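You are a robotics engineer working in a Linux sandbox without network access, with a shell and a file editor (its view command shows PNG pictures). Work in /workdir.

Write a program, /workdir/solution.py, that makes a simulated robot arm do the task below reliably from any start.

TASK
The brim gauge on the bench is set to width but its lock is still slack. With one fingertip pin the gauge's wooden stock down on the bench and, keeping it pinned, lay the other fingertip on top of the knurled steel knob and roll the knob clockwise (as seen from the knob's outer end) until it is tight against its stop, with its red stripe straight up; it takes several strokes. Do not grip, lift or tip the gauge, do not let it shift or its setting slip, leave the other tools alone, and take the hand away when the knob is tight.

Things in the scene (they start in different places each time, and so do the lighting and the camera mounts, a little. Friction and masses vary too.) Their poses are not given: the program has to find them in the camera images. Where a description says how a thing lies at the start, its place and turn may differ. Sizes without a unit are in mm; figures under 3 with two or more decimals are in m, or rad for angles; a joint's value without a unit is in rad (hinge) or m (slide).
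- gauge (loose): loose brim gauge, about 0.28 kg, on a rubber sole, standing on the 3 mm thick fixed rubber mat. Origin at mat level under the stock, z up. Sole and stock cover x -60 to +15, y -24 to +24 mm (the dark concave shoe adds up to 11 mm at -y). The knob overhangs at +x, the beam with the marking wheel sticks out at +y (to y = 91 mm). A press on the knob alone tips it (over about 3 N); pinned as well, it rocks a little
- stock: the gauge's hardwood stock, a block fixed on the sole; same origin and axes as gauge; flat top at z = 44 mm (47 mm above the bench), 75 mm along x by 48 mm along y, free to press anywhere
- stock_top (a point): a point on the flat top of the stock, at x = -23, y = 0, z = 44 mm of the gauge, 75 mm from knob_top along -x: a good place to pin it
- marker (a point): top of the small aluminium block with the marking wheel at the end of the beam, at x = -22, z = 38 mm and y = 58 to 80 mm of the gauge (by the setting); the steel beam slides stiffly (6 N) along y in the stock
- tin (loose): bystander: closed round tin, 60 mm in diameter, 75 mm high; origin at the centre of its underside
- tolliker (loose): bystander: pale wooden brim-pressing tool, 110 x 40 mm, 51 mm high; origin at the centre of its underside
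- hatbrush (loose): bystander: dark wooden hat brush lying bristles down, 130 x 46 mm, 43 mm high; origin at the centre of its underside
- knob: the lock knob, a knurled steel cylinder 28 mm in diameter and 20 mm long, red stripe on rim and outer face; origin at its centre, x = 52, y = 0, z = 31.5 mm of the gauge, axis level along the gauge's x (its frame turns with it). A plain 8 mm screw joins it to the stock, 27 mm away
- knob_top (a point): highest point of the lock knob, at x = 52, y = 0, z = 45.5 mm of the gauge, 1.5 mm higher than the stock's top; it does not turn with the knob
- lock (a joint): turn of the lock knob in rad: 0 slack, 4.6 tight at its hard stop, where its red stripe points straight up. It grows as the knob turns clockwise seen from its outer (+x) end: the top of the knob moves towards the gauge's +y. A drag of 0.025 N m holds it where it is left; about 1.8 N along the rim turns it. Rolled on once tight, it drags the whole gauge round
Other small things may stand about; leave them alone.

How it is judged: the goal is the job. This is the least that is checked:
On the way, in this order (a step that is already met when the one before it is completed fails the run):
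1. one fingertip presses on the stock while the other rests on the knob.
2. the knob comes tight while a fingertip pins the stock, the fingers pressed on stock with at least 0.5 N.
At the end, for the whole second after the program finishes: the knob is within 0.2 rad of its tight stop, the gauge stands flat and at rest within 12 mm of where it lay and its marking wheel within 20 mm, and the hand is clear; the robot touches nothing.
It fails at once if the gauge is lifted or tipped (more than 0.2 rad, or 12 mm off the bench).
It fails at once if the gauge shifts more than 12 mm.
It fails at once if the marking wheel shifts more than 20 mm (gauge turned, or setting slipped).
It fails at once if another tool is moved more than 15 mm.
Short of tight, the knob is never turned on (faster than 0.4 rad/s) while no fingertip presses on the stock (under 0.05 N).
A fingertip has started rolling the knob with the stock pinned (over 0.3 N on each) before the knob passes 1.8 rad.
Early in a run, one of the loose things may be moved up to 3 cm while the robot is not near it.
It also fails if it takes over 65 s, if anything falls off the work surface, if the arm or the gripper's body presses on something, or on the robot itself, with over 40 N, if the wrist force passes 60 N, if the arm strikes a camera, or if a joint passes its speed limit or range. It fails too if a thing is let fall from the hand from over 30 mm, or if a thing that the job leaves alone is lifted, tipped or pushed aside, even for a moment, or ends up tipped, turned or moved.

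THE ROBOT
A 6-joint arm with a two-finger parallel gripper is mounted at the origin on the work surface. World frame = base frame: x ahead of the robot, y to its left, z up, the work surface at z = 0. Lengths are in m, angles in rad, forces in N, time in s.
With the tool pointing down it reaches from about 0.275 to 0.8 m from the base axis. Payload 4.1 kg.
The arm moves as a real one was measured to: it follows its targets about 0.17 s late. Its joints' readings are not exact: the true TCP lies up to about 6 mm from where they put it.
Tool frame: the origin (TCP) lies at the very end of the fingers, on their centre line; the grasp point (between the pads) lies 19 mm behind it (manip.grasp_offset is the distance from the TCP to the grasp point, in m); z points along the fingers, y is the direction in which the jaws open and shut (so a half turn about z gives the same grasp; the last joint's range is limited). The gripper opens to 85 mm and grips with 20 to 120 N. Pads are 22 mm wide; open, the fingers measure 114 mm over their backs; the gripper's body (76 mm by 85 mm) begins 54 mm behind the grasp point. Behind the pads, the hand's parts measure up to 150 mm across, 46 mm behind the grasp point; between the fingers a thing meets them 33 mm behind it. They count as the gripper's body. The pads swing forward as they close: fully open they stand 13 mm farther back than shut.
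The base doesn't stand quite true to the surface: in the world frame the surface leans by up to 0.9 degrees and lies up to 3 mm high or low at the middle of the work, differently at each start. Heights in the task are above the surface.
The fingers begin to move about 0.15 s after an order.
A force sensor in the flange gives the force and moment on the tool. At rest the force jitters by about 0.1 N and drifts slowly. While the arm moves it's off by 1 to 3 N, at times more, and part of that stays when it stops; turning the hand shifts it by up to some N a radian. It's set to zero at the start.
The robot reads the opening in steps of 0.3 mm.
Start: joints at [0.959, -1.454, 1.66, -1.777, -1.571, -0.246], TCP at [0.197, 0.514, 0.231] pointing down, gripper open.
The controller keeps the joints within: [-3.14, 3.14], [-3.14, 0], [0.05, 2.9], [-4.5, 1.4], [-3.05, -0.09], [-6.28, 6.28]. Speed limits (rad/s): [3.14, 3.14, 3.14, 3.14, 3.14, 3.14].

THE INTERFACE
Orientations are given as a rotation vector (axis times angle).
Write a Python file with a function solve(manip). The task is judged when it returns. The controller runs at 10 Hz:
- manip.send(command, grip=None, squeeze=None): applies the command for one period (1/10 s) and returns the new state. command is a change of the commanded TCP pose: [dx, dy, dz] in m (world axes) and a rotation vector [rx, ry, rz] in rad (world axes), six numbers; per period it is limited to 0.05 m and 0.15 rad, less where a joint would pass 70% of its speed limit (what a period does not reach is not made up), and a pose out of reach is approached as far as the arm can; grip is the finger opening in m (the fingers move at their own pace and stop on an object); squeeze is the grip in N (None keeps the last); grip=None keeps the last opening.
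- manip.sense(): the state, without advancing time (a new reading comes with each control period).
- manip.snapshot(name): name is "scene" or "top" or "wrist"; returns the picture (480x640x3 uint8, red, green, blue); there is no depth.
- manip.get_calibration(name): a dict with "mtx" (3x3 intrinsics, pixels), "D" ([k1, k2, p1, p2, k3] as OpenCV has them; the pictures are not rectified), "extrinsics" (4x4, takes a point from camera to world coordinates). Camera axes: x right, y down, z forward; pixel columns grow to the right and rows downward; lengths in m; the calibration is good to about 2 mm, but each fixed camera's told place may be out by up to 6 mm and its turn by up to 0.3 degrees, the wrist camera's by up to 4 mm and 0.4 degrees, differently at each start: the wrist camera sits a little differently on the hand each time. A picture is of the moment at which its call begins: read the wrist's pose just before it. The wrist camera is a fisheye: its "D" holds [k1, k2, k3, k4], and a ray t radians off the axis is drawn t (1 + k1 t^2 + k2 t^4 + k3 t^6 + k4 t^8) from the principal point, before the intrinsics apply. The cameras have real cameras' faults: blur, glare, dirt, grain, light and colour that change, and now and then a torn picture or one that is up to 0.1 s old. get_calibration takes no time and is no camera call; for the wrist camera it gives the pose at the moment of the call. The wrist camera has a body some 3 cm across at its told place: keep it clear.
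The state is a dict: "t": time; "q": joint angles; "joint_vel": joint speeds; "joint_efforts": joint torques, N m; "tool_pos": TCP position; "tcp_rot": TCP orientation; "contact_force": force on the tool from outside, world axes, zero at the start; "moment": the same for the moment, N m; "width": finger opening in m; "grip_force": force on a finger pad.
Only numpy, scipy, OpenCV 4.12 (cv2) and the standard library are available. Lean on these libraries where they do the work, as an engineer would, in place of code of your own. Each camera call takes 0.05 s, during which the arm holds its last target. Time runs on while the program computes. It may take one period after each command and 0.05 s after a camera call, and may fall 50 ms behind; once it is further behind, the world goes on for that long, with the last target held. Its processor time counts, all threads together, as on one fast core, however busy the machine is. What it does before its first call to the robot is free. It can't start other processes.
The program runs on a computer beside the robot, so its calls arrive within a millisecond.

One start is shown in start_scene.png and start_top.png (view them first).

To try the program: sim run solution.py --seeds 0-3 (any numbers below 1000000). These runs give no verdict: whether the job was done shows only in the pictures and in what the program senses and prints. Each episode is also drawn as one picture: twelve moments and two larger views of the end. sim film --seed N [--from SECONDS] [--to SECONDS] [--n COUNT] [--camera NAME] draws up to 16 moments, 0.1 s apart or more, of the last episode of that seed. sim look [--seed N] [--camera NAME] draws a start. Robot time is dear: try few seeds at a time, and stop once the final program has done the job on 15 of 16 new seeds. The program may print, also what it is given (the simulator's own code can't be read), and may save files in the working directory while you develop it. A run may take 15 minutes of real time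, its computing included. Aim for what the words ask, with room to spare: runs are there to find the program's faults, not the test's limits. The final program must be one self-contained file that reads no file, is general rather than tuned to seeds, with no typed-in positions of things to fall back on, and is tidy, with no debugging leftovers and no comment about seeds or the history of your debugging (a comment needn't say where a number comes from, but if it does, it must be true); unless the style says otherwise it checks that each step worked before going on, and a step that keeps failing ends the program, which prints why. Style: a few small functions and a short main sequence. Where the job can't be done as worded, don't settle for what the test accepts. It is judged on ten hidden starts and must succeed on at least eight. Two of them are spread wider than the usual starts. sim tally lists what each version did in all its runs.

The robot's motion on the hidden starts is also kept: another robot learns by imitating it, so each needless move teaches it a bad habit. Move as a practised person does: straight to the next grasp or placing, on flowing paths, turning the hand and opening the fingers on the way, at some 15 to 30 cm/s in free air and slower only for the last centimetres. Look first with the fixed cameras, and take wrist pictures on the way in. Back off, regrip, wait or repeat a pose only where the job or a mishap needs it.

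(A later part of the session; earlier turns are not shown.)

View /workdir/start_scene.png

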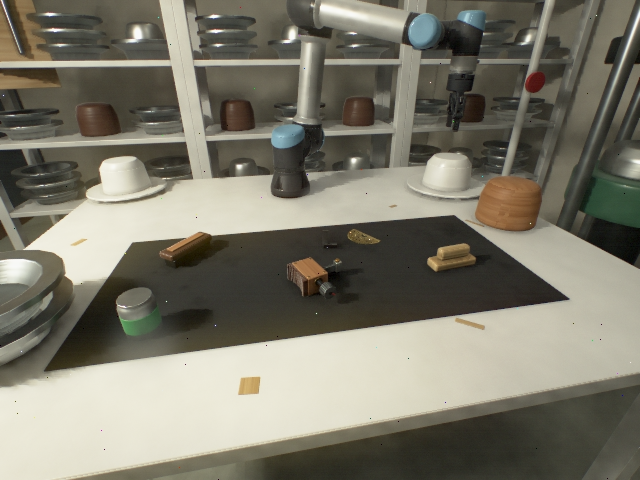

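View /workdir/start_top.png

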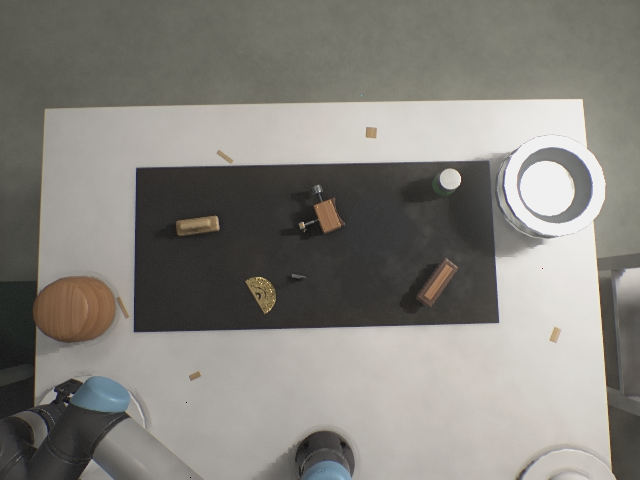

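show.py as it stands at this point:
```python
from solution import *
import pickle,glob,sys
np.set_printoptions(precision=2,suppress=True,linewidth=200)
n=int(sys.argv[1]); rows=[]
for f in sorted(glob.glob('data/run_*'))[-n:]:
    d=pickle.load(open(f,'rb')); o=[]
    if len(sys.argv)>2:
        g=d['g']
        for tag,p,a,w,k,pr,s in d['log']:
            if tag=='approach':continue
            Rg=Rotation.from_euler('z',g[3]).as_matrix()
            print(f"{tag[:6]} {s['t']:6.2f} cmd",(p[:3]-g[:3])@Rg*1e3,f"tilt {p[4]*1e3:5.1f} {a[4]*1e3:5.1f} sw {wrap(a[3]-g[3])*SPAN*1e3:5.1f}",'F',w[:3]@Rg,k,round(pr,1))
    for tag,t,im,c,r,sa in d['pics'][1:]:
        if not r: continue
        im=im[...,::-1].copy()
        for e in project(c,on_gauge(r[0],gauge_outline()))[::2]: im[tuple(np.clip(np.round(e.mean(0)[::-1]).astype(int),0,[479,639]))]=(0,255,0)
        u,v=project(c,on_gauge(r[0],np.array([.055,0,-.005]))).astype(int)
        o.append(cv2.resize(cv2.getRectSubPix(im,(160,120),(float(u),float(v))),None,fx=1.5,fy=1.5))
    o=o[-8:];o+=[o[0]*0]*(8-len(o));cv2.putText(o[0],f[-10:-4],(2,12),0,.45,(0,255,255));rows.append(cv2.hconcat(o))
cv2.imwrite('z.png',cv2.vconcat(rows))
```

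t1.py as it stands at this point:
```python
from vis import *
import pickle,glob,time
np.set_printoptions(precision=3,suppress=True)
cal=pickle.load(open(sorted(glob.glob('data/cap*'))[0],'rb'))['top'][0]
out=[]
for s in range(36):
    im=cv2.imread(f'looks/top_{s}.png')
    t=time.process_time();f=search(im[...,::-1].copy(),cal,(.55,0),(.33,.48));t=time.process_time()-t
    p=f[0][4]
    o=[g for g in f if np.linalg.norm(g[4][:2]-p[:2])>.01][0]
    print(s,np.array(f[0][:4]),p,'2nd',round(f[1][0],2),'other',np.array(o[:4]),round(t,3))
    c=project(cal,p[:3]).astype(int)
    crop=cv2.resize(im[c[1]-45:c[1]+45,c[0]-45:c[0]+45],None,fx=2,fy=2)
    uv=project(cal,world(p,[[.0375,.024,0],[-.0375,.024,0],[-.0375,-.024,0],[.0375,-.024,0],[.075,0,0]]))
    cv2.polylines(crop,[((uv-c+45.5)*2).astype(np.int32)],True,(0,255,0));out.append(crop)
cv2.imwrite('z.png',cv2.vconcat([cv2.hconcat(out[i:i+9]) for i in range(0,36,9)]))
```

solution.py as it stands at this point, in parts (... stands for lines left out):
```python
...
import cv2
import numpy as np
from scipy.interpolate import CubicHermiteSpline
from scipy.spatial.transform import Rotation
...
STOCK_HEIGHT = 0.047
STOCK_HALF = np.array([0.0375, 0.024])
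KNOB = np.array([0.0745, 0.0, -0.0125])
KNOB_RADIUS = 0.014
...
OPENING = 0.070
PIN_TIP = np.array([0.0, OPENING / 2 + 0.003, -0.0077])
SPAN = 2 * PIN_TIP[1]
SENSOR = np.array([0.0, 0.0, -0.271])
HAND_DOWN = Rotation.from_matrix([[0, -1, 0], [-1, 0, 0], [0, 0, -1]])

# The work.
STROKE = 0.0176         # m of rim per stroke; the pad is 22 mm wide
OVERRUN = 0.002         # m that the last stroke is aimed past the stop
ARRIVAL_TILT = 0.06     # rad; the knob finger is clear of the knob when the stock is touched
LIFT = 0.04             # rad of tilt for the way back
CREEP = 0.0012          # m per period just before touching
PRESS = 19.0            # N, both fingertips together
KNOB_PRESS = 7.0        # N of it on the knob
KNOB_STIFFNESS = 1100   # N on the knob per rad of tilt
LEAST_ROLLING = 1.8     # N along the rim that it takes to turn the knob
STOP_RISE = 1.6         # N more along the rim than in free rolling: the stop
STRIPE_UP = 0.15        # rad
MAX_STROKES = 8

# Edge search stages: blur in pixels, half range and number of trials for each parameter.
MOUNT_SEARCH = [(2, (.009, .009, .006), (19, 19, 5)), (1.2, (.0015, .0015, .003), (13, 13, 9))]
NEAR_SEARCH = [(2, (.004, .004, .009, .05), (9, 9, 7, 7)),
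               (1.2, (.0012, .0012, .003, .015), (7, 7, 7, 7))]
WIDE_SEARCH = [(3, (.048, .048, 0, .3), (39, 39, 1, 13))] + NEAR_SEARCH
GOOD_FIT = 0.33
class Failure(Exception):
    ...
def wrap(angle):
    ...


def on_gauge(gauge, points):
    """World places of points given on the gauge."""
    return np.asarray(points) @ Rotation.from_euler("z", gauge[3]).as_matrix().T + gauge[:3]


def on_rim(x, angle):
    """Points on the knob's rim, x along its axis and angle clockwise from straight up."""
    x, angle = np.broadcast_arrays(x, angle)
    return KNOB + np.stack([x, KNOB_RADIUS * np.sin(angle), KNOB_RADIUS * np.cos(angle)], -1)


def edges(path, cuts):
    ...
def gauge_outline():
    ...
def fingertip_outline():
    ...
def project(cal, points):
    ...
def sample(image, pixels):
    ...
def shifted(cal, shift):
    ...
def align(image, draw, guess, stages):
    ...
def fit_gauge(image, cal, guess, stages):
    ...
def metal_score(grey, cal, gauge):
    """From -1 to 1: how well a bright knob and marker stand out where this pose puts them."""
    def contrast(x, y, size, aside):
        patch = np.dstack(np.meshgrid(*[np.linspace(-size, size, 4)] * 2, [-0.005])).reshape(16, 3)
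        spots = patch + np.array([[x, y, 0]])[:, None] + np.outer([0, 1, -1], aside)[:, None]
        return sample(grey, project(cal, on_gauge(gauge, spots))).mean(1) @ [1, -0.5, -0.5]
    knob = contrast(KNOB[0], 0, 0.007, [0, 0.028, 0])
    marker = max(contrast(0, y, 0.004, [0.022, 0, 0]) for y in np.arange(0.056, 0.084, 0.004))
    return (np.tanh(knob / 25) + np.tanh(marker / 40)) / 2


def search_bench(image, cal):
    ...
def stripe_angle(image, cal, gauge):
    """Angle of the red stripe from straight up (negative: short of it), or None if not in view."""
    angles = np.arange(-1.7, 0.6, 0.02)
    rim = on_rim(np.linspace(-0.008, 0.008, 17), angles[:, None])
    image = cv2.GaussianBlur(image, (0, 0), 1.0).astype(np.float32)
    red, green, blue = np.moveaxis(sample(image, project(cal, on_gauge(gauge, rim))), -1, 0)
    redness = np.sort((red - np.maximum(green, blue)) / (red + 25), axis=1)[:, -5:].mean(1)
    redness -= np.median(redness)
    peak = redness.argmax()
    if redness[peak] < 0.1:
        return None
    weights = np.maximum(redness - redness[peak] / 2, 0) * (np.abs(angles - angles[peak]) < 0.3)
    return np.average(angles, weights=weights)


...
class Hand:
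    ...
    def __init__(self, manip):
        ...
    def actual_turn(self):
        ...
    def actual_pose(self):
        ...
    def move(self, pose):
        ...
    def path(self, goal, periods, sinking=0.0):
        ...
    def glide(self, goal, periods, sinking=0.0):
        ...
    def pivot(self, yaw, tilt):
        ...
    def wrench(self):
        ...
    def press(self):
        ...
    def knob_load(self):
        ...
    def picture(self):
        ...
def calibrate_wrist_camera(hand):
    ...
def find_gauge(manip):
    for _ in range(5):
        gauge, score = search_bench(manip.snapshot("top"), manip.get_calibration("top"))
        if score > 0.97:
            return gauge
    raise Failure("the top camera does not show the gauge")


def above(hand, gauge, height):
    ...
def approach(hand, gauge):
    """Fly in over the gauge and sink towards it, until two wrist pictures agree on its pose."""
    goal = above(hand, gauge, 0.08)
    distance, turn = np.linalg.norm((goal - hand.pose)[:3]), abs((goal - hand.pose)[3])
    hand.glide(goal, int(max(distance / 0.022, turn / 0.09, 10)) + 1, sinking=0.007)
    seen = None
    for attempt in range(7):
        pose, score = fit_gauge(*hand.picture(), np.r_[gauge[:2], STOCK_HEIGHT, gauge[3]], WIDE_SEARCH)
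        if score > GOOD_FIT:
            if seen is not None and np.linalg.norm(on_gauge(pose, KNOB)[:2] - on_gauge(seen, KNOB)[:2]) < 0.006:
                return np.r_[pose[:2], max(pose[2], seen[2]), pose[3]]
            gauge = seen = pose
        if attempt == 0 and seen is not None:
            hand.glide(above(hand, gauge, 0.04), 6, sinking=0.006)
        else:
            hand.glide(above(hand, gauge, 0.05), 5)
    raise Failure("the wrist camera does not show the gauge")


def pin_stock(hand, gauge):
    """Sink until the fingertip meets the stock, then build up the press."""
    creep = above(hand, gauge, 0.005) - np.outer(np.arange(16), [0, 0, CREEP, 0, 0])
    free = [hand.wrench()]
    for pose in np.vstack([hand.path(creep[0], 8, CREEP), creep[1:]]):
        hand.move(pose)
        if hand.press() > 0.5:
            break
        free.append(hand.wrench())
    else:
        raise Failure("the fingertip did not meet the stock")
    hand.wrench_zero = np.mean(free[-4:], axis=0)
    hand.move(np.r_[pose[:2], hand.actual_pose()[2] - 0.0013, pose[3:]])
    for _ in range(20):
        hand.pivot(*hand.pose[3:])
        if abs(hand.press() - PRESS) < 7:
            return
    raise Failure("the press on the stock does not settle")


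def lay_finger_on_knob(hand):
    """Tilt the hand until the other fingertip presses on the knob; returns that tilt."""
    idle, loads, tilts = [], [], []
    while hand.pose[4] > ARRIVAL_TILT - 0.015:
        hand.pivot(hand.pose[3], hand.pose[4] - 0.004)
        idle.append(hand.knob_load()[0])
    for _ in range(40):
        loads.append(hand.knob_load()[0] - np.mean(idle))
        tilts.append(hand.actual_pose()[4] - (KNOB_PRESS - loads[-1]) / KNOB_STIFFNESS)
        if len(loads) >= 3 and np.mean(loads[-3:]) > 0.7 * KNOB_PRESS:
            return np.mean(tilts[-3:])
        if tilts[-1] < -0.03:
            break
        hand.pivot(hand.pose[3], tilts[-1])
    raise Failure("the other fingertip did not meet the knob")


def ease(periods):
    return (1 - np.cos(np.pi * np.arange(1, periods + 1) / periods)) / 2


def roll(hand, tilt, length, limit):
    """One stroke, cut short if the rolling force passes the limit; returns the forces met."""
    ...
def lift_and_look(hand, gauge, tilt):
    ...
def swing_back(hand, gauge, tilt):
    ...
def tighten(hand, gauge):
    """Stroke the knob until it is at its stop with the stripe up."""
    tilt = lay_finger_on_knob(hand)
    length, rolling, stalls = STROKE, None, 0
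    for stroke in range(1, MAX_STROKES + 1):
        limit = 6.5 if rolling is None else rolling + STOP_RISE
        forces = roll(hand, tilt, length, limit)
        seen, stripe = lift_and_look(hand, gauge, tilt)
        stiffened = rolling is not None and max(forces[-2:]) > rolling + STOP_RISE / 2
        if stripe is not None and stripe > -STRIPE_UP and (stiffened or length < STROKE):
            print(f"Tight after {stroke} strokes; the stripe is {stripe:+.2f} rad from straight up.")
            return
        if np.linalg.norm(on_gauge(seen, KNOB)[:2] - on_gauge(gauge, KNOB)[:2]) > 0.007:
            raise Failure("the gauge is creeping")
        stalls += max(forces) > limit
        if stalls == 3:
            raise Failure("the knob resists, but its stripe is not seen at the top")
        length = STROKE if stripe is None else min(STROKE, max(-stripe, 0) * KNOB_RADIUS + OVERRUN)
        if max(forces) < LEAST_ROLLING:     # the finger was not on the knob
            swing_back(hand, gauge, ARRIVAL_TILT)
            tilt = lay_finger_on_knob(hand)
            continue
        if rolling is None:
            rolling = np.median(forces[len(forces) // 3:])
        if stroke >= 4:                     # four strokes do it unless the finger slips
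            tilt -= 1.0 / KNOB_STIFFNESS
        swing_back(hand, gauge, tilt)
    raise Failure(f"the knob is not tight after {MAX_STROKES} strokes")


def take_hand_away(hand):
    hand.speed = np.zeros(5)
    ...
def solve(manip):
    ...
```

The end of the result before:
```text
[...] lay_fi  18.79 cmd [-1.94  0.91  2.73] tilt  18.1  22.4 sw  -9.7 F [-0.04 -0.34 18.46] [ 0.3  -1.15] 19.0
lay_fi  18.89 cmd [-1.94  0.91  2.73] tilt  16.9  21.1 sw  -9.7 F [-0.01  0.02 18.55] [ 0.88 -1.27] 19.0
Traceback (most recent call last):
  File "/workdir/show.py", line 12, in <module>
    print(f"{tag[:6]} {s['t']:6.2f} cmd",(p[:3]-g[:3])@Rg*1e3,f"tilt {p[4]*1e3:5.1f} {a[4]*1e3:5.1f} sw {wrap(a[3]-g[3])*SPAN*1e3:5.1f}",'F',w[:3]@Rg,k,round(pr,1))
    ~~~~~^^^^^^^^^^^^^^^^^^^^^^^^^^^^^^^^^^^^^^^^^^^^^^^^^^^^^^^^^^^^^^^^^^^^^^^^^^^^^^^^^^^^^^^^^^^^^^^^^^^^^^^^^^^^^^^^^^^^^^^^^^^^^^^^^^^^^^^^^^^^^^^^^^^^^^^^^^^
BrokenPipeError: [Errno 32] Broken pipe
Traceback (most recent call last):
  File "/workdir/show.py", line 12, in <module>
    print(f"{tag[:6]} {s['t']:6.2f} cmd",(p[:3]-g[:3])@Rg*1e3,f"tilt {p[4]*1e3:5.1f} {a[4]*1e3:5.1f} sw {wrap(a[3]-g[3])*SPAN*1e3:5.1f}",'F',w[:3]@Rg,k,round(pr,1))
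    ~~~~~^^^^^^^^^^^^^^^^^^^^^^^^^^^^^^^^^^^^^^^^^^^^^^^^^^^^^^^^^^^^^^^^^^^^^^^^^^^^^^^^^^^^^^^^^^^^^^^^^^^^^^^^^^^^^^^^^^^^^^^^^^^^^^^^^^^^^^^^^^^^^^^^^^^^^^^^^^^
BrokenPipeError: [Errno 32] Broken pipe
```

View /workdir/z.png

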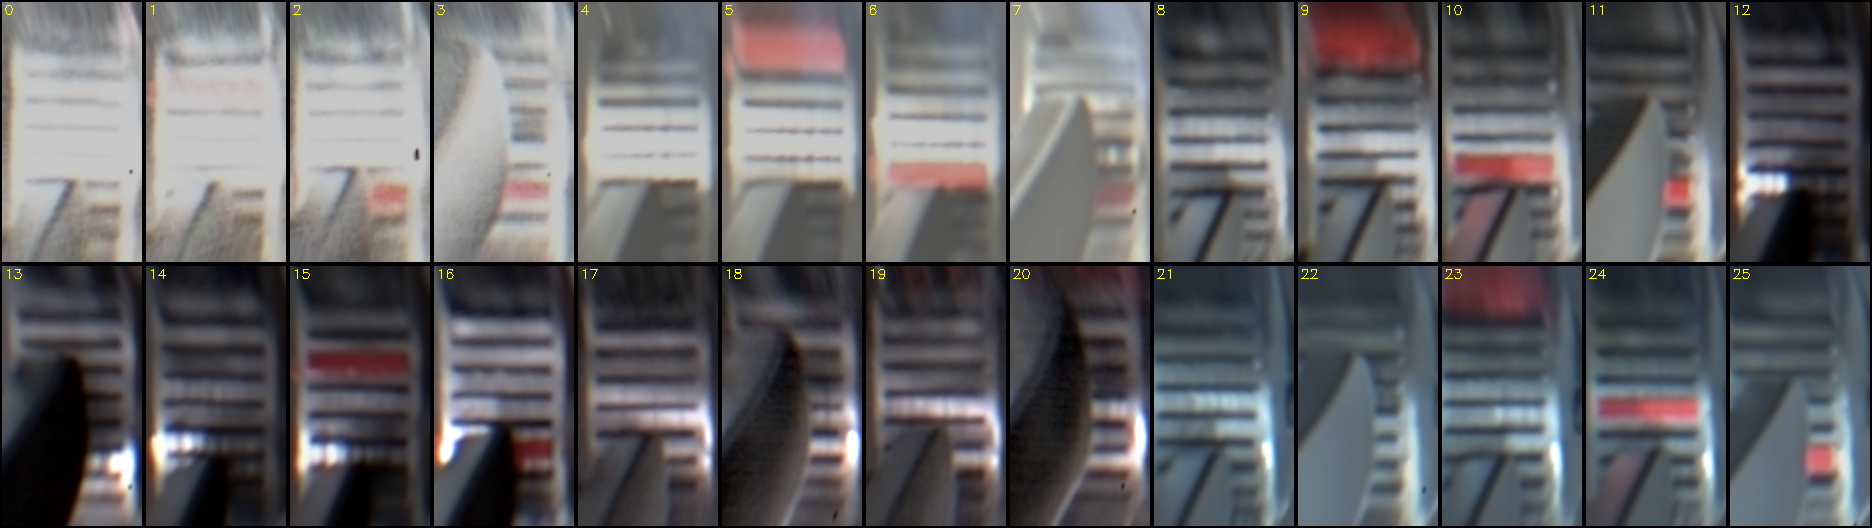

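```bash
cd /workdir; cat > t6.py <<'E'
from solution import *
import pickle,glob
n=0
for f in sorted(glob.glob('data/run_*')):
    d=pickle.load(open(f,'rb'))
    for tag,t,im,c,r,sa in d['pics']:
        if tag!='lift_and_look': continue
        angles=np.arange(-1.7,.4,.02); out=[]
        for xs in (np.linspace(-.0075,-.002,12),np.linspace(-.0075,.0075,31)):
            rim=on_rim(xs,angles[:,None])
            R,G,B=sample(cv2.GaussianBlur(im.astype(np.float32),(0,0),1.2),project(c,on_gauge(r[0],rim))).mean(1).T
            red=(R+B-2*G)/(R+25); red-=np.median(red); k=red.argmax()
            out.append(f'{angles[k]:6.2f} {red[k]:.3f} mad {np.median(abs(red)):.4f}')
        print(n,*out,'STRIPE' if n in(1,2,3,5,6,7,9,10,11,15,16,19,20,23,24,25) else ''); n+=1
E
python3 t6.py
```

```text
0   0.18 0.014 mad 0.0042  -0.10 0.015 mad 0.0027 
1  -1.04 0.017 mad 0.0064  -1.06 0.024 mad 0.0034 STRIPE
2   0.04 0.215 mad 0.0038   0.04 0.092 mad 0.0048 STRIPE
3   0.00 0.197 mad 0.0102   0.00 0.113 mad 0.0048 STRIPE
4  -1.58 0.018 mad 0.0121  -0.64 0.025 mad 0.0085 
5  -1.44 0.304 mad 0.0180  -1.44 0.315 mad 0.0234 STRIPE
6  -0.12 0.255 mad 0.0113  -0.16 0.248 mad 0.0110 STRIPE
7   0.04 0.157 mad 0.0176   0.04 0.072 mad 0.0097 STRIPE
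8  -0.26 0.027 mad 0.0082  -0.26 0.036 mad 0.0091 
9  -1.46 0.438 mad 0.0138  -1.48 0.474 mad 0.0127 STRIPE
10  -0.26 0.273 mad 0.0078  -0.26 0.372 mad 0.0260 STRIPE
11  -0.02 0.257 mad 0.0075  -0.02 0.136 mad 0.0105 STRIPE
12  -0.22 0.048 mad 0.0100  -0.24 0.097 mad 0.0125 
13  -0.10 0.039 mad 0.0103  -1.40 0.024 mad 0.0068 
14  -0.26 0.055 mad 0.0096  -0.26 0.101 mad 0.0111 
15  -0.92 0.377 mad 0.0179  -0.94 0.379 mad 0.0282 STRIPE
16  -0.06 0.303 mad 0.0169  -0.08 0.159 mad 0.0165 STRIPE
17  -0.22 0.066 mad 0.0130  -0.22 0.060 mad 0.0120 
18  -0.24 0.057 mad 0.0114  -0.24 0.023 mad 0.0058 
19  -0.62 0.061 mad 0.0138  -0.64 0.058 mad 0.0100 STRIPE
20  -1.70 0.092 mad 0.0172  -1.70 0.085 mad 0.0097 STRIPE
21  -1.70 0.051 mad 0.0175  -1.70 0.041 mad 0.0105 
22  -1.70 0.032 mad 0.0105  -1.70 0.020 mad 0.0046 
23  -1.58 0.309 mad 0.0211  -1.60 0.369 mad 0.0142 STRIPE
24  -0.46 0.400 mad 0.0199  -0.46 0.443 mad 0.0278 STRIPE
25   0.00 0.280 mad 0.0170   0.02 0.185 mad 0.0134 STRIPE
```

```bash
cd /workdir; python3 - <<'E'
s=open('solution.py').read()
def rep(a,b):
    global s
    assert s.count(a)==1,a
    s=s.replace(a,b)
def between(a,b,new):
    global s
    i=s.index(a); j=s.index(b,i); s=s[:i]+new+s[j:]
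between("    angles = np.arange(-1.7, 0.6","    redness -= np.median",'''    angles = np.arange(-1.7, 0.4, 0.02)
    rim = on_rim(np.linspace(-0.0075, -0.002, 12), angles[:, None])     # the finger hides the rest
    image = cv2.GaussianBlur(image.astype(np.float32), (0, 0), 1.2)
    red, green, blue = sample(image, project(cal, on_gauge(gauge, rim))).mean(1).T
    redness = (red + blue - 2 * green) / (red + 25)     # blind to the lens's orange and blue fringes
''')
rep("redness[peak] < 0.1:","redness[peak] < 0.11:")
between("def lay_finger_on_knob","def ease",'''def lay_finger_on_knob(hand):
    """Tilt the hand until the other fingertip presses on the knob; returns that tilt."""
    idle, loads, tilts = [], [], []
    for _ in range(4):
        tilts.append(hand.pose[4] - 0.004)
        hand.pivot(hand.pose[3], tilts[-1])
        idle.append(hand.knob_load()[0])
    while len(tilts) < 60 and tilts[-1] > -0.04:
        loads.append(hand.knob_load()[0] - np.mean(idle))
        reached = np.mean(tilts[-3:-1])     # the arm follows late
        tilts.append(reached - np.clip((KNOB_PRESS - loads[-1]) / KNOB_STIFFNESS, -0.009, 0.009))
        if len(loads) >= 3 and np.mean(loads[-3:]) > 0.7 * KNOB_PRESS:
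            return np.mean(tilts[-3:])
        hand.pivot(hand.pose[3], tilts[-1])
    raise Failure("the other fingertip did not meet the knob")


''')
rep("KNOB_STIFFNESS = 1100   # N","KNOB_STIFFNESS = 850    # N")
rep("CREEP = 0.0012 ","CREEP = 0.0009 ")
rep("above(hand, gauge, 0.005) - np.outer(np.arange(16)","above(hand, gauge, 0.0065) - np.outer(np.arange(22)")
rep("STRIPE_UP = 0.15 ","STRIPE_UP = 0.12 ")
rep('''        if max(forces) < LEAST_ROLLING:     # the finger was not on the knob
            swing_back(hand, gauge, ARRIVAL_TILT)
            tilt = lay_finger_on_knob(hand)
            continue
        if rolling is None:
            rolling = np.median(forces[len(forces) // 3:])
        if stroke >= 4:                     # four strokes do it unless the finger slips
            tilt -= 1.0 / KNOB_STIFFNESS
        swing_back(hand, gauge, tilt)
''','''        if rolling is None:
            rolling = np.median(forces[len(forces) // 3:])
        if rolling < LEAST_ROLLING:     # the finger was not on the knob: lay it again
            swing_back(hand, seen, ARRIVAL_TILT)
            tilt, rolling = lay_finger_on_knob(hand), None
        else:
            if stroke >= 4:             # four strokes do it unless the finger slips: press harder
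                tilt -= 1.0 / KNOB_STIFFNESS
            swing_back(hand, seen, tilt)
''')
rep("LEAST_ROLLING = 1.8     # N along the rim that it takes to turn the knob","LEAST_ROLLING = 1.6     # N along the rim; less does not turn the knob")
between("    seen = None\n",'    raise Failure("the wrist camera does','''    last = None
    for _ in range(7):
        seen, score = fit_gauge(*hand.picture(), np.r_[gauge[:2], STOCK_HEIGHT, gauge[3]], WIDE_SEARCH)
        if score < GOOD_FIT:
            hand.glide(above(hand, gauge, 0.07), 4)
            continue
        if last is not None and knob_shift(last, seen) < 0.009:
            return np.r_[seen[:2], max(seen[2], last[2]), seen[3]]
        periods = 6 + int(knob_shift(gauge, seen) / 0.012)
        hand.glide(above(hand, seen, 0.04), periods, sinking=0.005 if last is None else 0.0)
        gauge = last = seen
''')
rep("np.linalg.norm(on_gauge(seen, KNOB)[:2] - on_gauge(gauge, KNOB)[:2]) > 0.007","knob_shift(gauge, seen) > 0.008")
rep('''def on_rim(''','''def knob_shift(gauge, other):
    return np.linalg.norm((on_gauge(gauge, KNOB) - on_gauge(other, KNOB))[:2])


def on_rim(''')
rep('"""From -1 to 1: how well a bright knob and marker stand out where this pose puts them."""','"""From 0 to 1: how well the knob and the marker stand out where this pose puts them."""')
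rep("return sample(grey, project(cal, on_gauge(gauge, spots))).mean(1) @ [1, -0.5, -0.5]","return abs(sample(grey, project(cal, on_gauge(gauge, spots))).mean(1) @ [1, -0.5, -0.5])")
open('solution.py','w').write(s)
E
for s in $(seq 36 119); do f=$(sim look --seed $s --camera top | awk '{print $2}'); mv $f looks/top_$s.png; done
cat > t7.py <<'E'
import solution
from solution import *
import pickle,glob,time
np.set_printoptions(precision=3,suppress=True)
cal=pickle.load(open(sorted(glob.glob('data/cap*'))[0],'rb'))['top'][0]
keep=[]
def mx(x,key=None,**k):
    if key: keep[:]=sorted(x,key=key)[::-1]; return keep[0]
    return max(x)
solution.max=mx
R=[];out=[]
for s in range(120):
    im=cv2.imread(f'looks/top_{s}.png')
    p,sc=search_bench(im[...,::-1].copy(),cal); R.append([s,sc,keep[1][1],sc-keep[1][1],max(k[1] for k in keep if np.linalg.norm(k[0][:2]-p[:2])>.01),*p[:2]])
    c=project(cal,p[:3]).astype(int); crop=cv2.resize(im[c[1]-45:c[1]+45,c[0]-45:c[0]+45],None,fx=1.4,fy=1.4)
    uv=project(cal,on_gauge(p,[[0,.05,0],[0,0,0],[.06,0,0]])); cv2.polylines(crop,[((uv-c+45.5)*1.4).astype(np.int32)],False,(0,255,0));out.append(crop)
R=np.array(R);print(R.min(0),R.max(0));print(R[np.argsort(R[:,3])[:5]])
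cv2.imwrite('z.png',cv2.vconcat([cv2.hconcat(out[i:i+15]) for i in range(0,120,15)]))
del solution.max
rng=np.random.default_rng(0); bad=0;n=0;fs=[]
for f in sorted(glob.glob('data/run_*')):
    for tag,t,im,c,r,sa in pickle.load(open(f,'rb'))['pics']:
        if tag!='approach':continue
        for k in range(8):
            a=rng.uniform(0,7);g=r[0]+[.042*np.cos(a),.042*np.sin(a),0,rng.uniform(-.25,.25)];g[2]=.047
            t0=time.process_time();p,sc=fit_gauge(im,c,g,WIDE_SEARCH);t0=time.process_time()-t0;n+=1
            if knob_shift(p,r[0])>.003: bad+=1;print(f[-9:],p-r[0],sc,r[1])
        for k in range(3):
            a=rng.uniform(0,7);fs.append(fit_gauge(im,c,r[0]+[.08*np.cos(a),.08*np.sin(a),0,0],WIDE_SEARCH)[1])
print(bad,n,t0,np.sort(fs)[-12:])
E
OMP_NUM_THREADS=1 python3 t7.py
```

View /workdir/z.png

```text
[ 0.     1.108  0.934  0.031  0.751  0.434 -0.239] [119.      1.166   1.099   0.195   0.948   0.719   0.184]
[[117.      1.13    1.099   0.031   0.874   0.677  -0.194]
 [ 37.      1.128   1.      0.129   0.905   0.512  -0.077]
 [ 79.      1.132   0.995   0.137   0.888   0.632   0.016]
 [ 63.      1.138   1.      0.138   0.865   0.488  -0.005]
 [ 17.      1.134   0.995   0.139   0.861   0.572   0.01 ]]
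54.96.pkl [-0.    -0.     0.001 -0.052] 0.55419636 0.616619
54.96.pkl [0.002 0.003 0.001 0.107] 0.40131912 0.616619
2 120 0.030772594999998404 [0.228 0.23  0.23  0.237 0.241 0.245 0.249 0.254 0.255 0.262 0.268 0.275]
```

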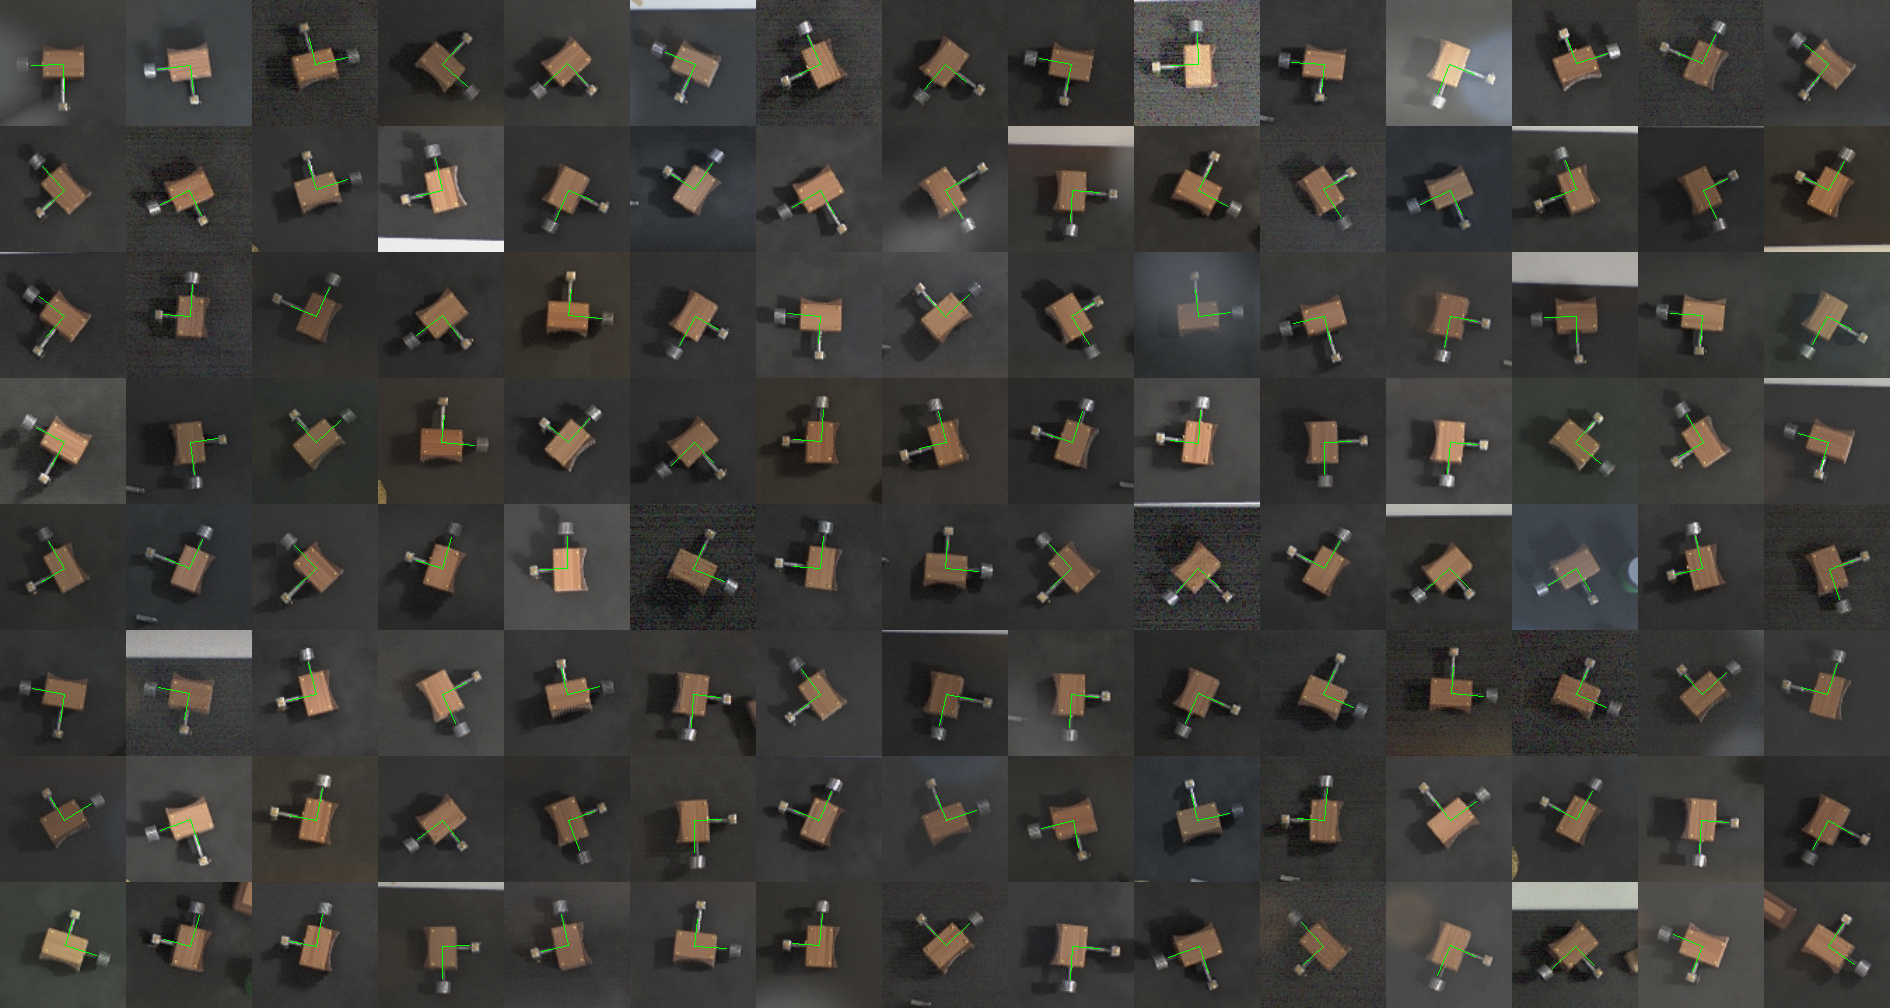

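```bash
cd /workdir; python3 - <<'E'
s=open('solution.py').read()
a="        return abs(sample(grey, project(cal, on_gauge(gauge, spots))).mean(1) @ [1, -0.5, -0.5])\n"
assert a in s
s=s.replace(a,"""        middle, *sides = sample(grey, project(cal, on_gauge(gauge, spots))).mean(1)
        return max(middle - max(sides), min(sides) - middle, 0)
""").replace("score > 0.97","score > 0.99")
open('solution.py','w').write(s)
E
sed '/^del solution.max/,$d' t7.py > t8.py; python3 t8.py; cat solution.py wrap.txt > dev.py; sim run dev.py --seeds 5-7; sim run dev.py --seeds 117; python3 show.py 4
```

View /workdir/z.png

```text
seed 5: ran (18.45 s, 0.1 s of it while the program computed)
  peaks (forces smoothed over 0.04 s; joint_speed as a share of its limit): {'wrist_N': 20.13, 'joint_speed': 0.18}
  printed:
    Tight after 4 strokes; the stripe is -0.02 rad from straight up.
    log 1799214571.67 T 16.8 mount [-0.5 -1.  -1.5]
     approach 2.90 [-0.4 -0.2  0.   5. ] sc 0.74 stripe None
     approach 3.55 [0. 0. 0. 0.] sc 0.68 stripe None
     lift_and 8.40 [ 0.6  1.2 -1.   6.7] sc 0.59 stripe None
     lift_and 10.85 [ 0.6  1.2 -1.   1.7] sc 0.57 stripe None
     lift_and 13.30 [ 0.6  1.2 -1.   1.7] sc 0.59 stripe -1.053
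     lift_and 15.75 [ 0.6  1.2 -1.  10. ] sc 0.57 stripe -0.024
     solve 17.10 [-0.7  0.1 -1.   5. ] sc 0.76 stripe -0.013
     touch-seen 0.1 peak 20.0
     roll FB 9.1 press 18.1..19.1 [0.5 3.  3.8 3.6 3.4 3.5 2.8 2.8 2.4 2.6 2.7 2.5]
     roll FB 9.1 press 18.8..19.7 [-1.1  1.   3.6  3.5  2.9  3.   2.8  3.2  2.7  2.6  2.2  2.3]
     roll FB 9.3 press 18.8..19.6 [-1.8  0.7  3.2  3.4  2.5  3.3  2.7  2.7  2.7  2.5  2.7  2.5]
     roll FB 9.2 press 18.2..19.6 [-1.4  1.1  3.   3.4  2.9  2.7  2.4  2.4  2.7  2.2  5.2  5.2]
seed 6: ran (16.89 s, 0.09 s of it while the program computed)
  peaks (forces smoothed over 0.04 s; joint_speed as a share of its limit): {'wrist_N': 19.66, 'joint_speed': 0.22}
  printed:
    Tight after 3 strokes; the stripe is +0.06 rad from straight up.
    log 1799214571.13 T 15.2 mount [ 2.3 -1.3  3.8]
     approach 3.39 [ 0.  0.  2. -5.] sc 0.76 stripe None
     approach 4.04 [0. 0. 0. 0.] sc 0.74 stripe None
     lift_and 9.49 [-0.4  0.2  2.   0. ] sc 0.64 stripe -1.628
     lift_and 11.94 [-0.4  0.6  2.  -5. ] sc 0.62 stripe -0.773
     lift_and 14.19 [-0.7  0.3  2.   1.7] sc 0.61 stripe 0.064
     solve 15.54 [-0.2  0.5  1.   6.7] sc 0.73 stripe -0.01
     touch-seen 3.8 peak 19.6
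     roll FB 7.8 press 17.8..19.1 [0.2 2.5 3.8 3.4 3.1 2.9 2.8 2.7 2.6 3.  2.9 2.7]
     roll FB 8.0 press 18.6..19.2 [-1.8  0.3  2.6  3.4  3.1  2.6  3.1  2.9  2.7  2.8  2.8  2.8]
     roll FB 7.8 press 18.6..19.2 [-1.5  0.7  3.1  3.7  3.1  2.6  2.6  2.8  2.8  3.7]
seed 7: ran (18.55 s, 0.1 s of it while the program computed)
  peaks (forces smoothed over 0.04 s; joint_speed as a share of its limit): {'wrist_N': 21.85, 'joint_speed': 0.25}
  printed:
    Tight after 4 strokes; the stripe is +0.01 rad from straight up.
    log 1799214571.59 T 16.9 mount [2.5 1.  1.5]
     approach 3.00 [-0.5  0.6  4.   5. ] sc 0.66 stripe None
     approach 3.65 [0. 0. 0. 0.] sc 0.64 stripe None
     lift_and 8.70 [-0.2  0.9  1.  11.7] sc 0.50 stripe None
     lift_and 11.15 [  1.1  -0.4   4.  -23.3] sc 0.48 stripe -1.519
     lift_and 13.60 [-0.2  0.9  1.  10. ] sc 0.52 stripe -0.777
     lift_and 15.85 [-0.   0.7  1.  16.7] sc 0.53 stripe 0.009
     solve 17.20 [-0.6  0.8  3.  16.7] sc 0.68 stripe -0.06
     touch-seen 5.6 peak 21.7
     roll FB 8.0 press 17.9..19.5 [0.6 2.7 2.8 2.8 2.8 3.1 2.7 2.7 2.9 2.6 2.2 2.3]
     roll FB 7.4 press 17.7..21.7 [-2.2  0.8  2.   2.6  2.6  2.8  2.9  3.2  2.9  2.6  2.   2.3]
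     roll FB 8.0 press 18.7..20.8 [-0.9  0.   1.3  2.6  3.4  2.8  2.8  2.9  3.1  2.6  2.7  2.7]
     roll FB 8.7 press 17.9..21.5 [-2.2  1.1  2.   2.4  2.7  3.1  2.8  2.4  5.3  4.8]
seed 5 drawn, picture: /workdir/pics/film_20_5.png
seed 6 drawn, picture: /workdir/pics/film_20_6.png
seed 7 drawn, picture: /workdir/pics/film_20_7.png
3 run
seed 117: ran (19.22 s, 0.07 s of it while the program computed)
  peaks (forces smoothed over 0.04 s; joint_speed as a share of its limit): {'wrist_N': 20.57, 'joint_speed': 0.22}
  printed:
    Tight after 4 strokes; the stripe is +0.03 rad from straight up.
    log 1799214591.13 T 17.6 mount [ 1.   0.  -3.8]
     approach 3.97 [-0.2  0.4 -1.  -5. ] sc 0.69 stripe None
     approach 4.62 [0. 0. 0. 0.] sc 0.63 stripe None
     lift_and 9.57 [-0.1  1.4 -4.  -5. ] sc 0.53 stripe None
     lift_and 12.02 [ 0.   1.3 -4.   0. ] sc 0.53 stripe -1.563
     lift_and 14.47 [ 0.5  0.9 -3.   0. ] sc 0.52 stripe -0.309
     lift_and 16.52 [ 0.2  1.2 -4.   5. ] sc 0.52 stripe 0.028
     solve 17.87 [-0.2  0.1 -1.   6.7] sc 0.71 stripe -0.046
     touch-seen 0.9 peak 20.6
     roll FB 11.5 press 18.1..19.3 [0.8 2.9 3.2 2.9 3.  3.  3.2 3.1 3.1 3.  2.7 2.3]
     roll FB 12.1 press 18.7..20.6 [-1.8  0.8  2.5  2.9  2.8  3.1  2.9  3.   3.2  3.3  2.6  2.2]
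     roll FB 11.9 press 18.5..20.6 [-1.7  0.9  2.3  2.5  2.6  2.9  3.   3.1  3.1  3.   2.4  2.2]
     roll FB 11.2 press 18.5..20.4 [-1.8  0.2  2.5  2.5  2.4  2.8  5.2  5.3]
seed 117 drawn, picture: /workdir/pics/film_21_117.png
1 run
Traceback (most recent call last):
  File "/workdir/t8.py", line 14, in <module>
    p,sc=search_bench(im[...,::-1].copy(),cal); R.append([s,sc,keep[1][1],sc-keep[1][1],max(k[1] for k in keep if np.linalg.norm(k[0][:2]-p[:2])>.01),*p[:2]])
         ~~~~~~~~~~~~^^^^^^^^^^^^^^^^^^^^^^^^^
  File "/workdir/solution.py", line 189, in search_bench
    found.append((gauge, match + 0.2 * metal_score(grey, cal, gauge)))
                                       ~~~~~~~~~~~^^^^^^^^^^^^^^^^^^
  File "/workdir/solution.py", line 161, in metal_score
    knob = contrast(KNOB[0], 0, 0.007, [0, 0.028, 0])
  File "/workdir/solution.py", line 160, in contrast
    return max(middle - max(sides), min(sides) - middle, 0)
TypeError: mx() takes from 1 to 2 positional arguments but 3 were given
```

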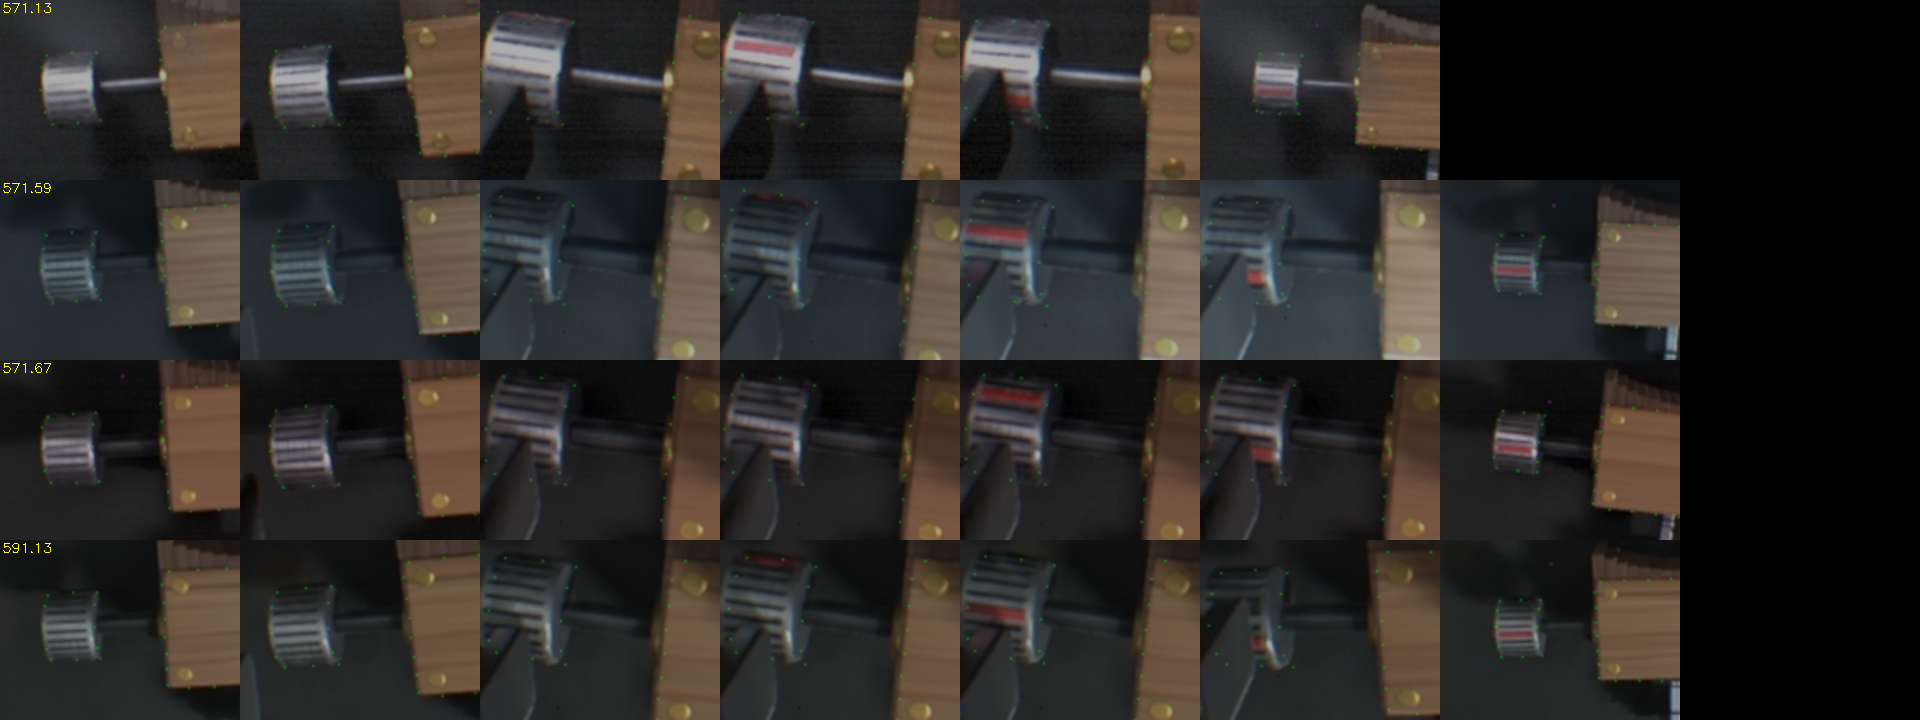

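```bash
cd /workdir; sed -i 's/def mx(x,key=None,\*\*k):/def mx(x,*r,key=None):/; s/    return max(x)$/    return max(x,*r)/' t7.py;  sed '/^del solution.max/,$d' t7.py > t8.py; python3 t8.py; python3 show.py 1 v 2>/dev/null| sed -n 12,72p
```

```text
[ 0.     1.101  0.924  0.124  0.719  0.434 -0.239] [119.      1.166   0.998   0.198   0.919   0.719   0.184]
[[37.     1.122  0.998  0.124  0.885  0.512 -0.077]
 [39.     1.101  0.959  0.142  0.775  0.518  0.082]
 [47.     1.118  0.967  0.151  0.792  0.503  0.121]
 [ 0.     1.11   0.954  0.157  0.874  0.62  -0.023]
 [17.     1.127  0.968  0.159  0.861  0.572  0.01 ]]
pin_st   5.87 cmd [-1.5 -0.   2.9] tilt  60.0  60.0 sw  -8.8 F [0.57 2.79 0.  ] [-2.41 -1.17] 0.0
pin_st   5.97 cmd [-1.5 -0.   2. ] tilt  60.0  60.0 sw  -8.8 F [1.12 3.58 0.57] [-3.98 -1.41] 0.0
pin_st   6.07 cmd [-1.5 -0.   1.1] tilt  60.0  60.0 sw  -8.8 F [0.76 3.34 0.49] [-2.84 -1.41] 0.0
pin_st   6.17 cmd [-1.5 -0.   0.2] tilt  60.0  60.0 sw  -8.8 F [0.89 3.39 0.12] [-3.28 -1.42] 0.0
pin_st   6.27 cmd [-1.5 -0.  -0.7] tilt  60.0  59.7 sw  -8.8 F [2.61 4.49 6.27] [-1.23 -1.39] 5.8
pin_st   6.37 cmd [-1.5 -0.  -0.4] tilt  60.0  59.0 sw  -8.8 F [ 5.4   3.28 12.01] [ 0.95 -0.22] 11.9
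pin_st   6.47 cmd [-1.42  0.09 -0.61] tilt  60.0  58.8 sw  -8.8 F [ 5.91  3.37 12.65] [ 0.8  -0.11] 12.6
lay_fi   6.57 cmd [-1.33  0.18 -0.8 ] tilt  56.0  58.1 sw  -8.8 F [ 6.14  3.37 13.63] [ 0.9  -0.07] 13.7
lay_fi   6.67 cmd [-1.23  0.28 -0.96] tilt  52.0  55.7 sw  -8.8 F [ 6.59  3.22 15.  ] [-0.23 -0.15] 14.8
lay_fi   6.77 cmd [-1.12  0.37 -1.09] tilt  48.0  52.0 sw  -8.8 F [ 5.72  2.43 15.42] [1.88 0.15] 15.5
lay_fi   6.87 cmd [-1.03  0.43 -1.19] tilt  44.0  47.9 sw  -8.8 F [ 5.51  2.14 15.64] [1.29 0.  ] 16.0
lay_fi   6.97 cmd [-0.95  0.49 -1.28] tilt  42.2  43.9 sw  -8.8 F [ 5.3   1.43 16.12] [0.25 0.1 ] 16.4
lay_fi   7.07 cmd [-0.87  0.52 -1.36] tilt  37.0  40.6 sw  -8.8 F [ 5.32  0.97 16.61] [-0.6   0.17] 16.7
lay_fi   7.17 cmd [-0.8   0.54 -1.43] tilt  34.1  36.6 sw  -8.8 F [ 4.76  1.25 17.01] [ 0.22 -0.01] 17.0
lay_fi   7.27 cmd [-0.74  0.57 -1.49] tilt  30.6  32.9 sw  -8.8 F [ 4.19  0.77 17.36] [1.15 0.18] 17.2
lay_fi   7.37 cmd [-0.7   0.59 -1.54] tilt  27.5  29.3 sw  -8.8 F [ 3.75  0.31 17.13] [1.66 0.35] 17.4
lay_fi   7.47 cmd [-0.67  0.59 -1.59] tilt  24.9  26.0 sw  -8.8 F [ 3.19  0.8  17.66] [ 3.6  -0.02] 17.7
lay_fi   7.57 cmd [-0.66  0.6  -1.63] tilt  23.9  23.2 sw  -8.8 F [ 3.43  0.87 17.73] [ 2.4  -0.06] 17.9
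lay_fi   7.67 cmd [-0.64  0.62 -1.66] tilt  19.7  21.0 sw  -8.8 F [ 3.6   0.67 18.27] [ 2.67 -0.01] 18.3
lay_fi   7.77 cmd [-0.62  0.64 -1.69] tilt  18.2  18.1 sw  -8.8 F [ 3.76  0.7  18.98] [3.72 0.14] 19.0
lay_fi   7.87 cmd [-0.59  0.65 -1.69] tilt  16.8  15.8 sw  -8.8 F [ 3.53  0.62 19.75] [6.14 0.26] 19.4
lay_fi   7.97 cmd [-0.57  0.66 -1.68] tilt  16.8  14.2 sw  -8.8 F [ 3.22  0.53 19.52] [7.59 0.34] 19.6
lay_fi   8.07 cmd [-0.56  0.67 -1.66] tilt  17.1  13.5 sw  -8.8 F [ 2.77  0.1  19.63] [8.95 0.67] 19.4
roll   8.17 cmd [-0.55  0.67 -1.65] tilt  17.3  13.4 sw  -8.8 F [ 2.84 -0.05 19.52] [8.12 0.85] 19.2
roll   8.27 cmd [-0.55  0.66 -1.64] tilt  17.3  13.4 sw  -8.5 F [ 2.41  0.06 19.05] [8.45 2.94] 19.1
roll   8.37 cmd [-0.55  0.66 -1.64] tilt  17.3  13.5 sw  -7.8 F [ 2.08  0.17 19.46] [10.43  3.17] 19.3
roll   8.47 cmd [-0.55  0.66 -1.63] tilt  17.3  13.4 sw  -6.5 F [ 1.08 -1.02 18.61] [10.84  2.89] 18.6
roll   8.57 cmd [-0.55  0.66 -1.64] tilt  17.3  13.3 sw  -4.7 F [ 0.9  -2.06 18.32] [10.92  3.03] 18.5
roll   8.67 cmd [-0.55  0.66 -1.66] tilt  17.3  13.1 sw  -2.5 F [ 0.92 -2.51 18.43] [9.22 2.97] 18.2
roll   8.77 cmd [-0.54  0.66 -1.68] tilt  17.3  13.0 sw  -0.1 F [-0.02 -3.   18.48] [11.8   3.21] 18.1
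roll   8.87 cmd [-0.55  0.65 -1.71] tilt  17.3  12.9 sw   2.2 F [-0.08 -3.04 17.78] [11.54  3.08] 18.1
roll   8.97 cmd [-0.56  0.64 -1.73] tilt  17.3  12.7 sw   4.4 F [-0.32 -3.18 17.72] [12.21  3.08] 18.3
roll   9.07 cmd [-0.57  0.62 -1.76] tilt  17.3  12.7 sw   6.3 F [-0.24 -2.86 18.34] [12.74  3.04] 18.5
roll   9.17 cmd [-0.57  0.62 -1.77] tilt  17.3  12.6 sw   7.6 F [-0.16 -3.05 18.05] [12.88  2.73] 18.4
roll   9.27 cmd [-0.58  0.61 -1.79] tilt  17.3  12.6 sw   8.4 F [ 0.11 -2.84 18.54] [12.46  2.33] 18.7
lift_a   9.37 cmd [-0.59  0.6  -1.8 ] tilt  27.3  13.6 sw   8.7 F [-0.08 -2.72 18.22] [10.54  2.37] 18.1
lift_a   9.47 cmd [-0.59  0.6  -1.83] tilt  47.3  19.9 sw   8.8 F [-0.29 -2.95 16.55] [3.15 1.32] 16.6
lift_a   9.57 cmd [-0.6   0.59 -1.9 ] tilt  57.3  33.0 sw   8.8 F [ 0.66 -2.41 17.  ] [2.39 1.  ] 17.3
swing_   9.72 cmd [-0.6   0.59 -1.95] tilt  57.3  47.8 sw   8.7 F [ 0.73 -2.15 17.5 ] [4.5  0.91] 18.2
swing_   9.82 cmd [-0.6   0.59 -1.97] tilt  57.3  50.9 sw   7.9 F [ 1.35 -1.82 18.45] [2.22 0.41] 18.4
swing_   9.92 cmd [-0.59  0.58 -1.99] tilt  57.3  52.0 sw   5.7 F [ 1.5  -1.98 17.99] [ 2.79 -0.34] 18.7
swing_  10.02 cmd [-0.58  0.58 -2.  ] tilt  53.4  51.9 sw   2.3 F [ 1.45 -1.47 17.79] [-0.08 -0.38] 18.7
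swing_  10.12 cmd [-0.58  0.58 -2.01] tilt  43.4  49.3 sw  -1.6 F [-0.21 -0.85 18.05] [ 3.57 -0.41] 18.6
swing_  10.22 cmd [-0.58  0.58 -2.02] tilt  31.1  42.4 sw  -5.0 F [-0.13  0.04 18.38] [ 3.12 -1.  ] 18.7
swing_  10.32 cmd [-0.58  0.58 -2.03] tilt  21.1  32.6 sw  -7.0 F [ 0.53  0.1  17.72] [ 0.22 -0.92] 18.4
swing_  10.42 cmd [-0.58  0.58 -2.05] tilt  17.3  22.8 sw  -7.9 F [-0.13  0.59 17.76] [ 1.6  -0.97] 18.3
swing_  10.52 cmd [-0.58  0.58 -2.07] tilt  17.3  16.4 sw  -8.2 F [ 0.12  0.62 19.28] [ 4.63 -2.41] 19.9
roll  10.62 cmd [-0.58  0.58 -2.04] tilt  17.3  13.8 sw  -8.3 F [-0.    0.92 19.65] [ 8.5  -1.84] 20.4
roll  10.72 cmd [-0.58  0.58 -2.  ] tilt  17.3  13.0 sw  -8.0 F [-0.28  0.05 19.51] [10.35  0.84] 20.4
roll  10.82 cmd [-0.58  0.58 -1.96] tilt  17.3  12.6 sw  -7.3 F [-0.23 -0.15 20.1 ] [10.62  2.46] 20.4
roll  10.92 cmd [-0.58  0.58 -1.91] tilt  17.3  12.5 sw  -6.0 F [-0.56 -0.7  20.17] [12.92  2.92] 20.6
roll  11.02 cmd [-0.58  0.58 -1.87] tilt  17.3  12.5 sw  -4.2 F [-0.56 -0.91 19.52] [11.71  2.79] 19.9
roll  11.12 cmd [-0.58  0.58 -1.84] tilt  17.3  12.4 sw  -2.1 F [-0.6  -2.23 19.52] [10.56  3.06] 19.2
roll  11.22 cmd [-0.58  0.57 -1.83] tilt  17.3  12.4 sw   0.3 F [-1.14 -2.22 18.26] [11.77  2.95] 18.9
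roll  11.32 cmd [-0.59  0.56 -1.84] tilt  17.3  12.3 sw   2.7 F [-0.96 -2.69 18.04] [11.17  3.02] 18.7
roll  11.42 cmd [-0.6   0.55 -1.85] tilt  17.3  12.3 sw   4.9 F [-1.29 -3.05 17.83] [12.88  3.17] 18.8
roll  11.52 cmd [-0.63  0.52 -1.85] tilt  17.3  12.3 sw   6.7 F [-1.28 -3.39 18.62] [13.97  3.26] 18.8
roll  11.62 cmd [-0.65  0.49 -1.86] tilt  17.3  12.3 sw   8.1 F [-0.76 -2.64 18.59] [12.    2.64] 18.7
roll  11.72 cmd [-0.66  0.48 -1.87] tilt  17.3  12.4 sw   8.8 F [-0.92 -2.42 18.48] [13.13  2.24] 18.8
lift_a  11.82 cmd [-0.67  0.47 -1.87] tilt  27.3  13.4 sw   9.1 F [-0.83 -2.54 17.68] [10.77  2.21] 18.3
lift_a  11.92 cmd [-0.68  0.45 -1.9 ] tilt  47.3  19.7 sw   9.2 F [-1.1  -2.92 16.39] [4.77 1.3 ] 17.0
```

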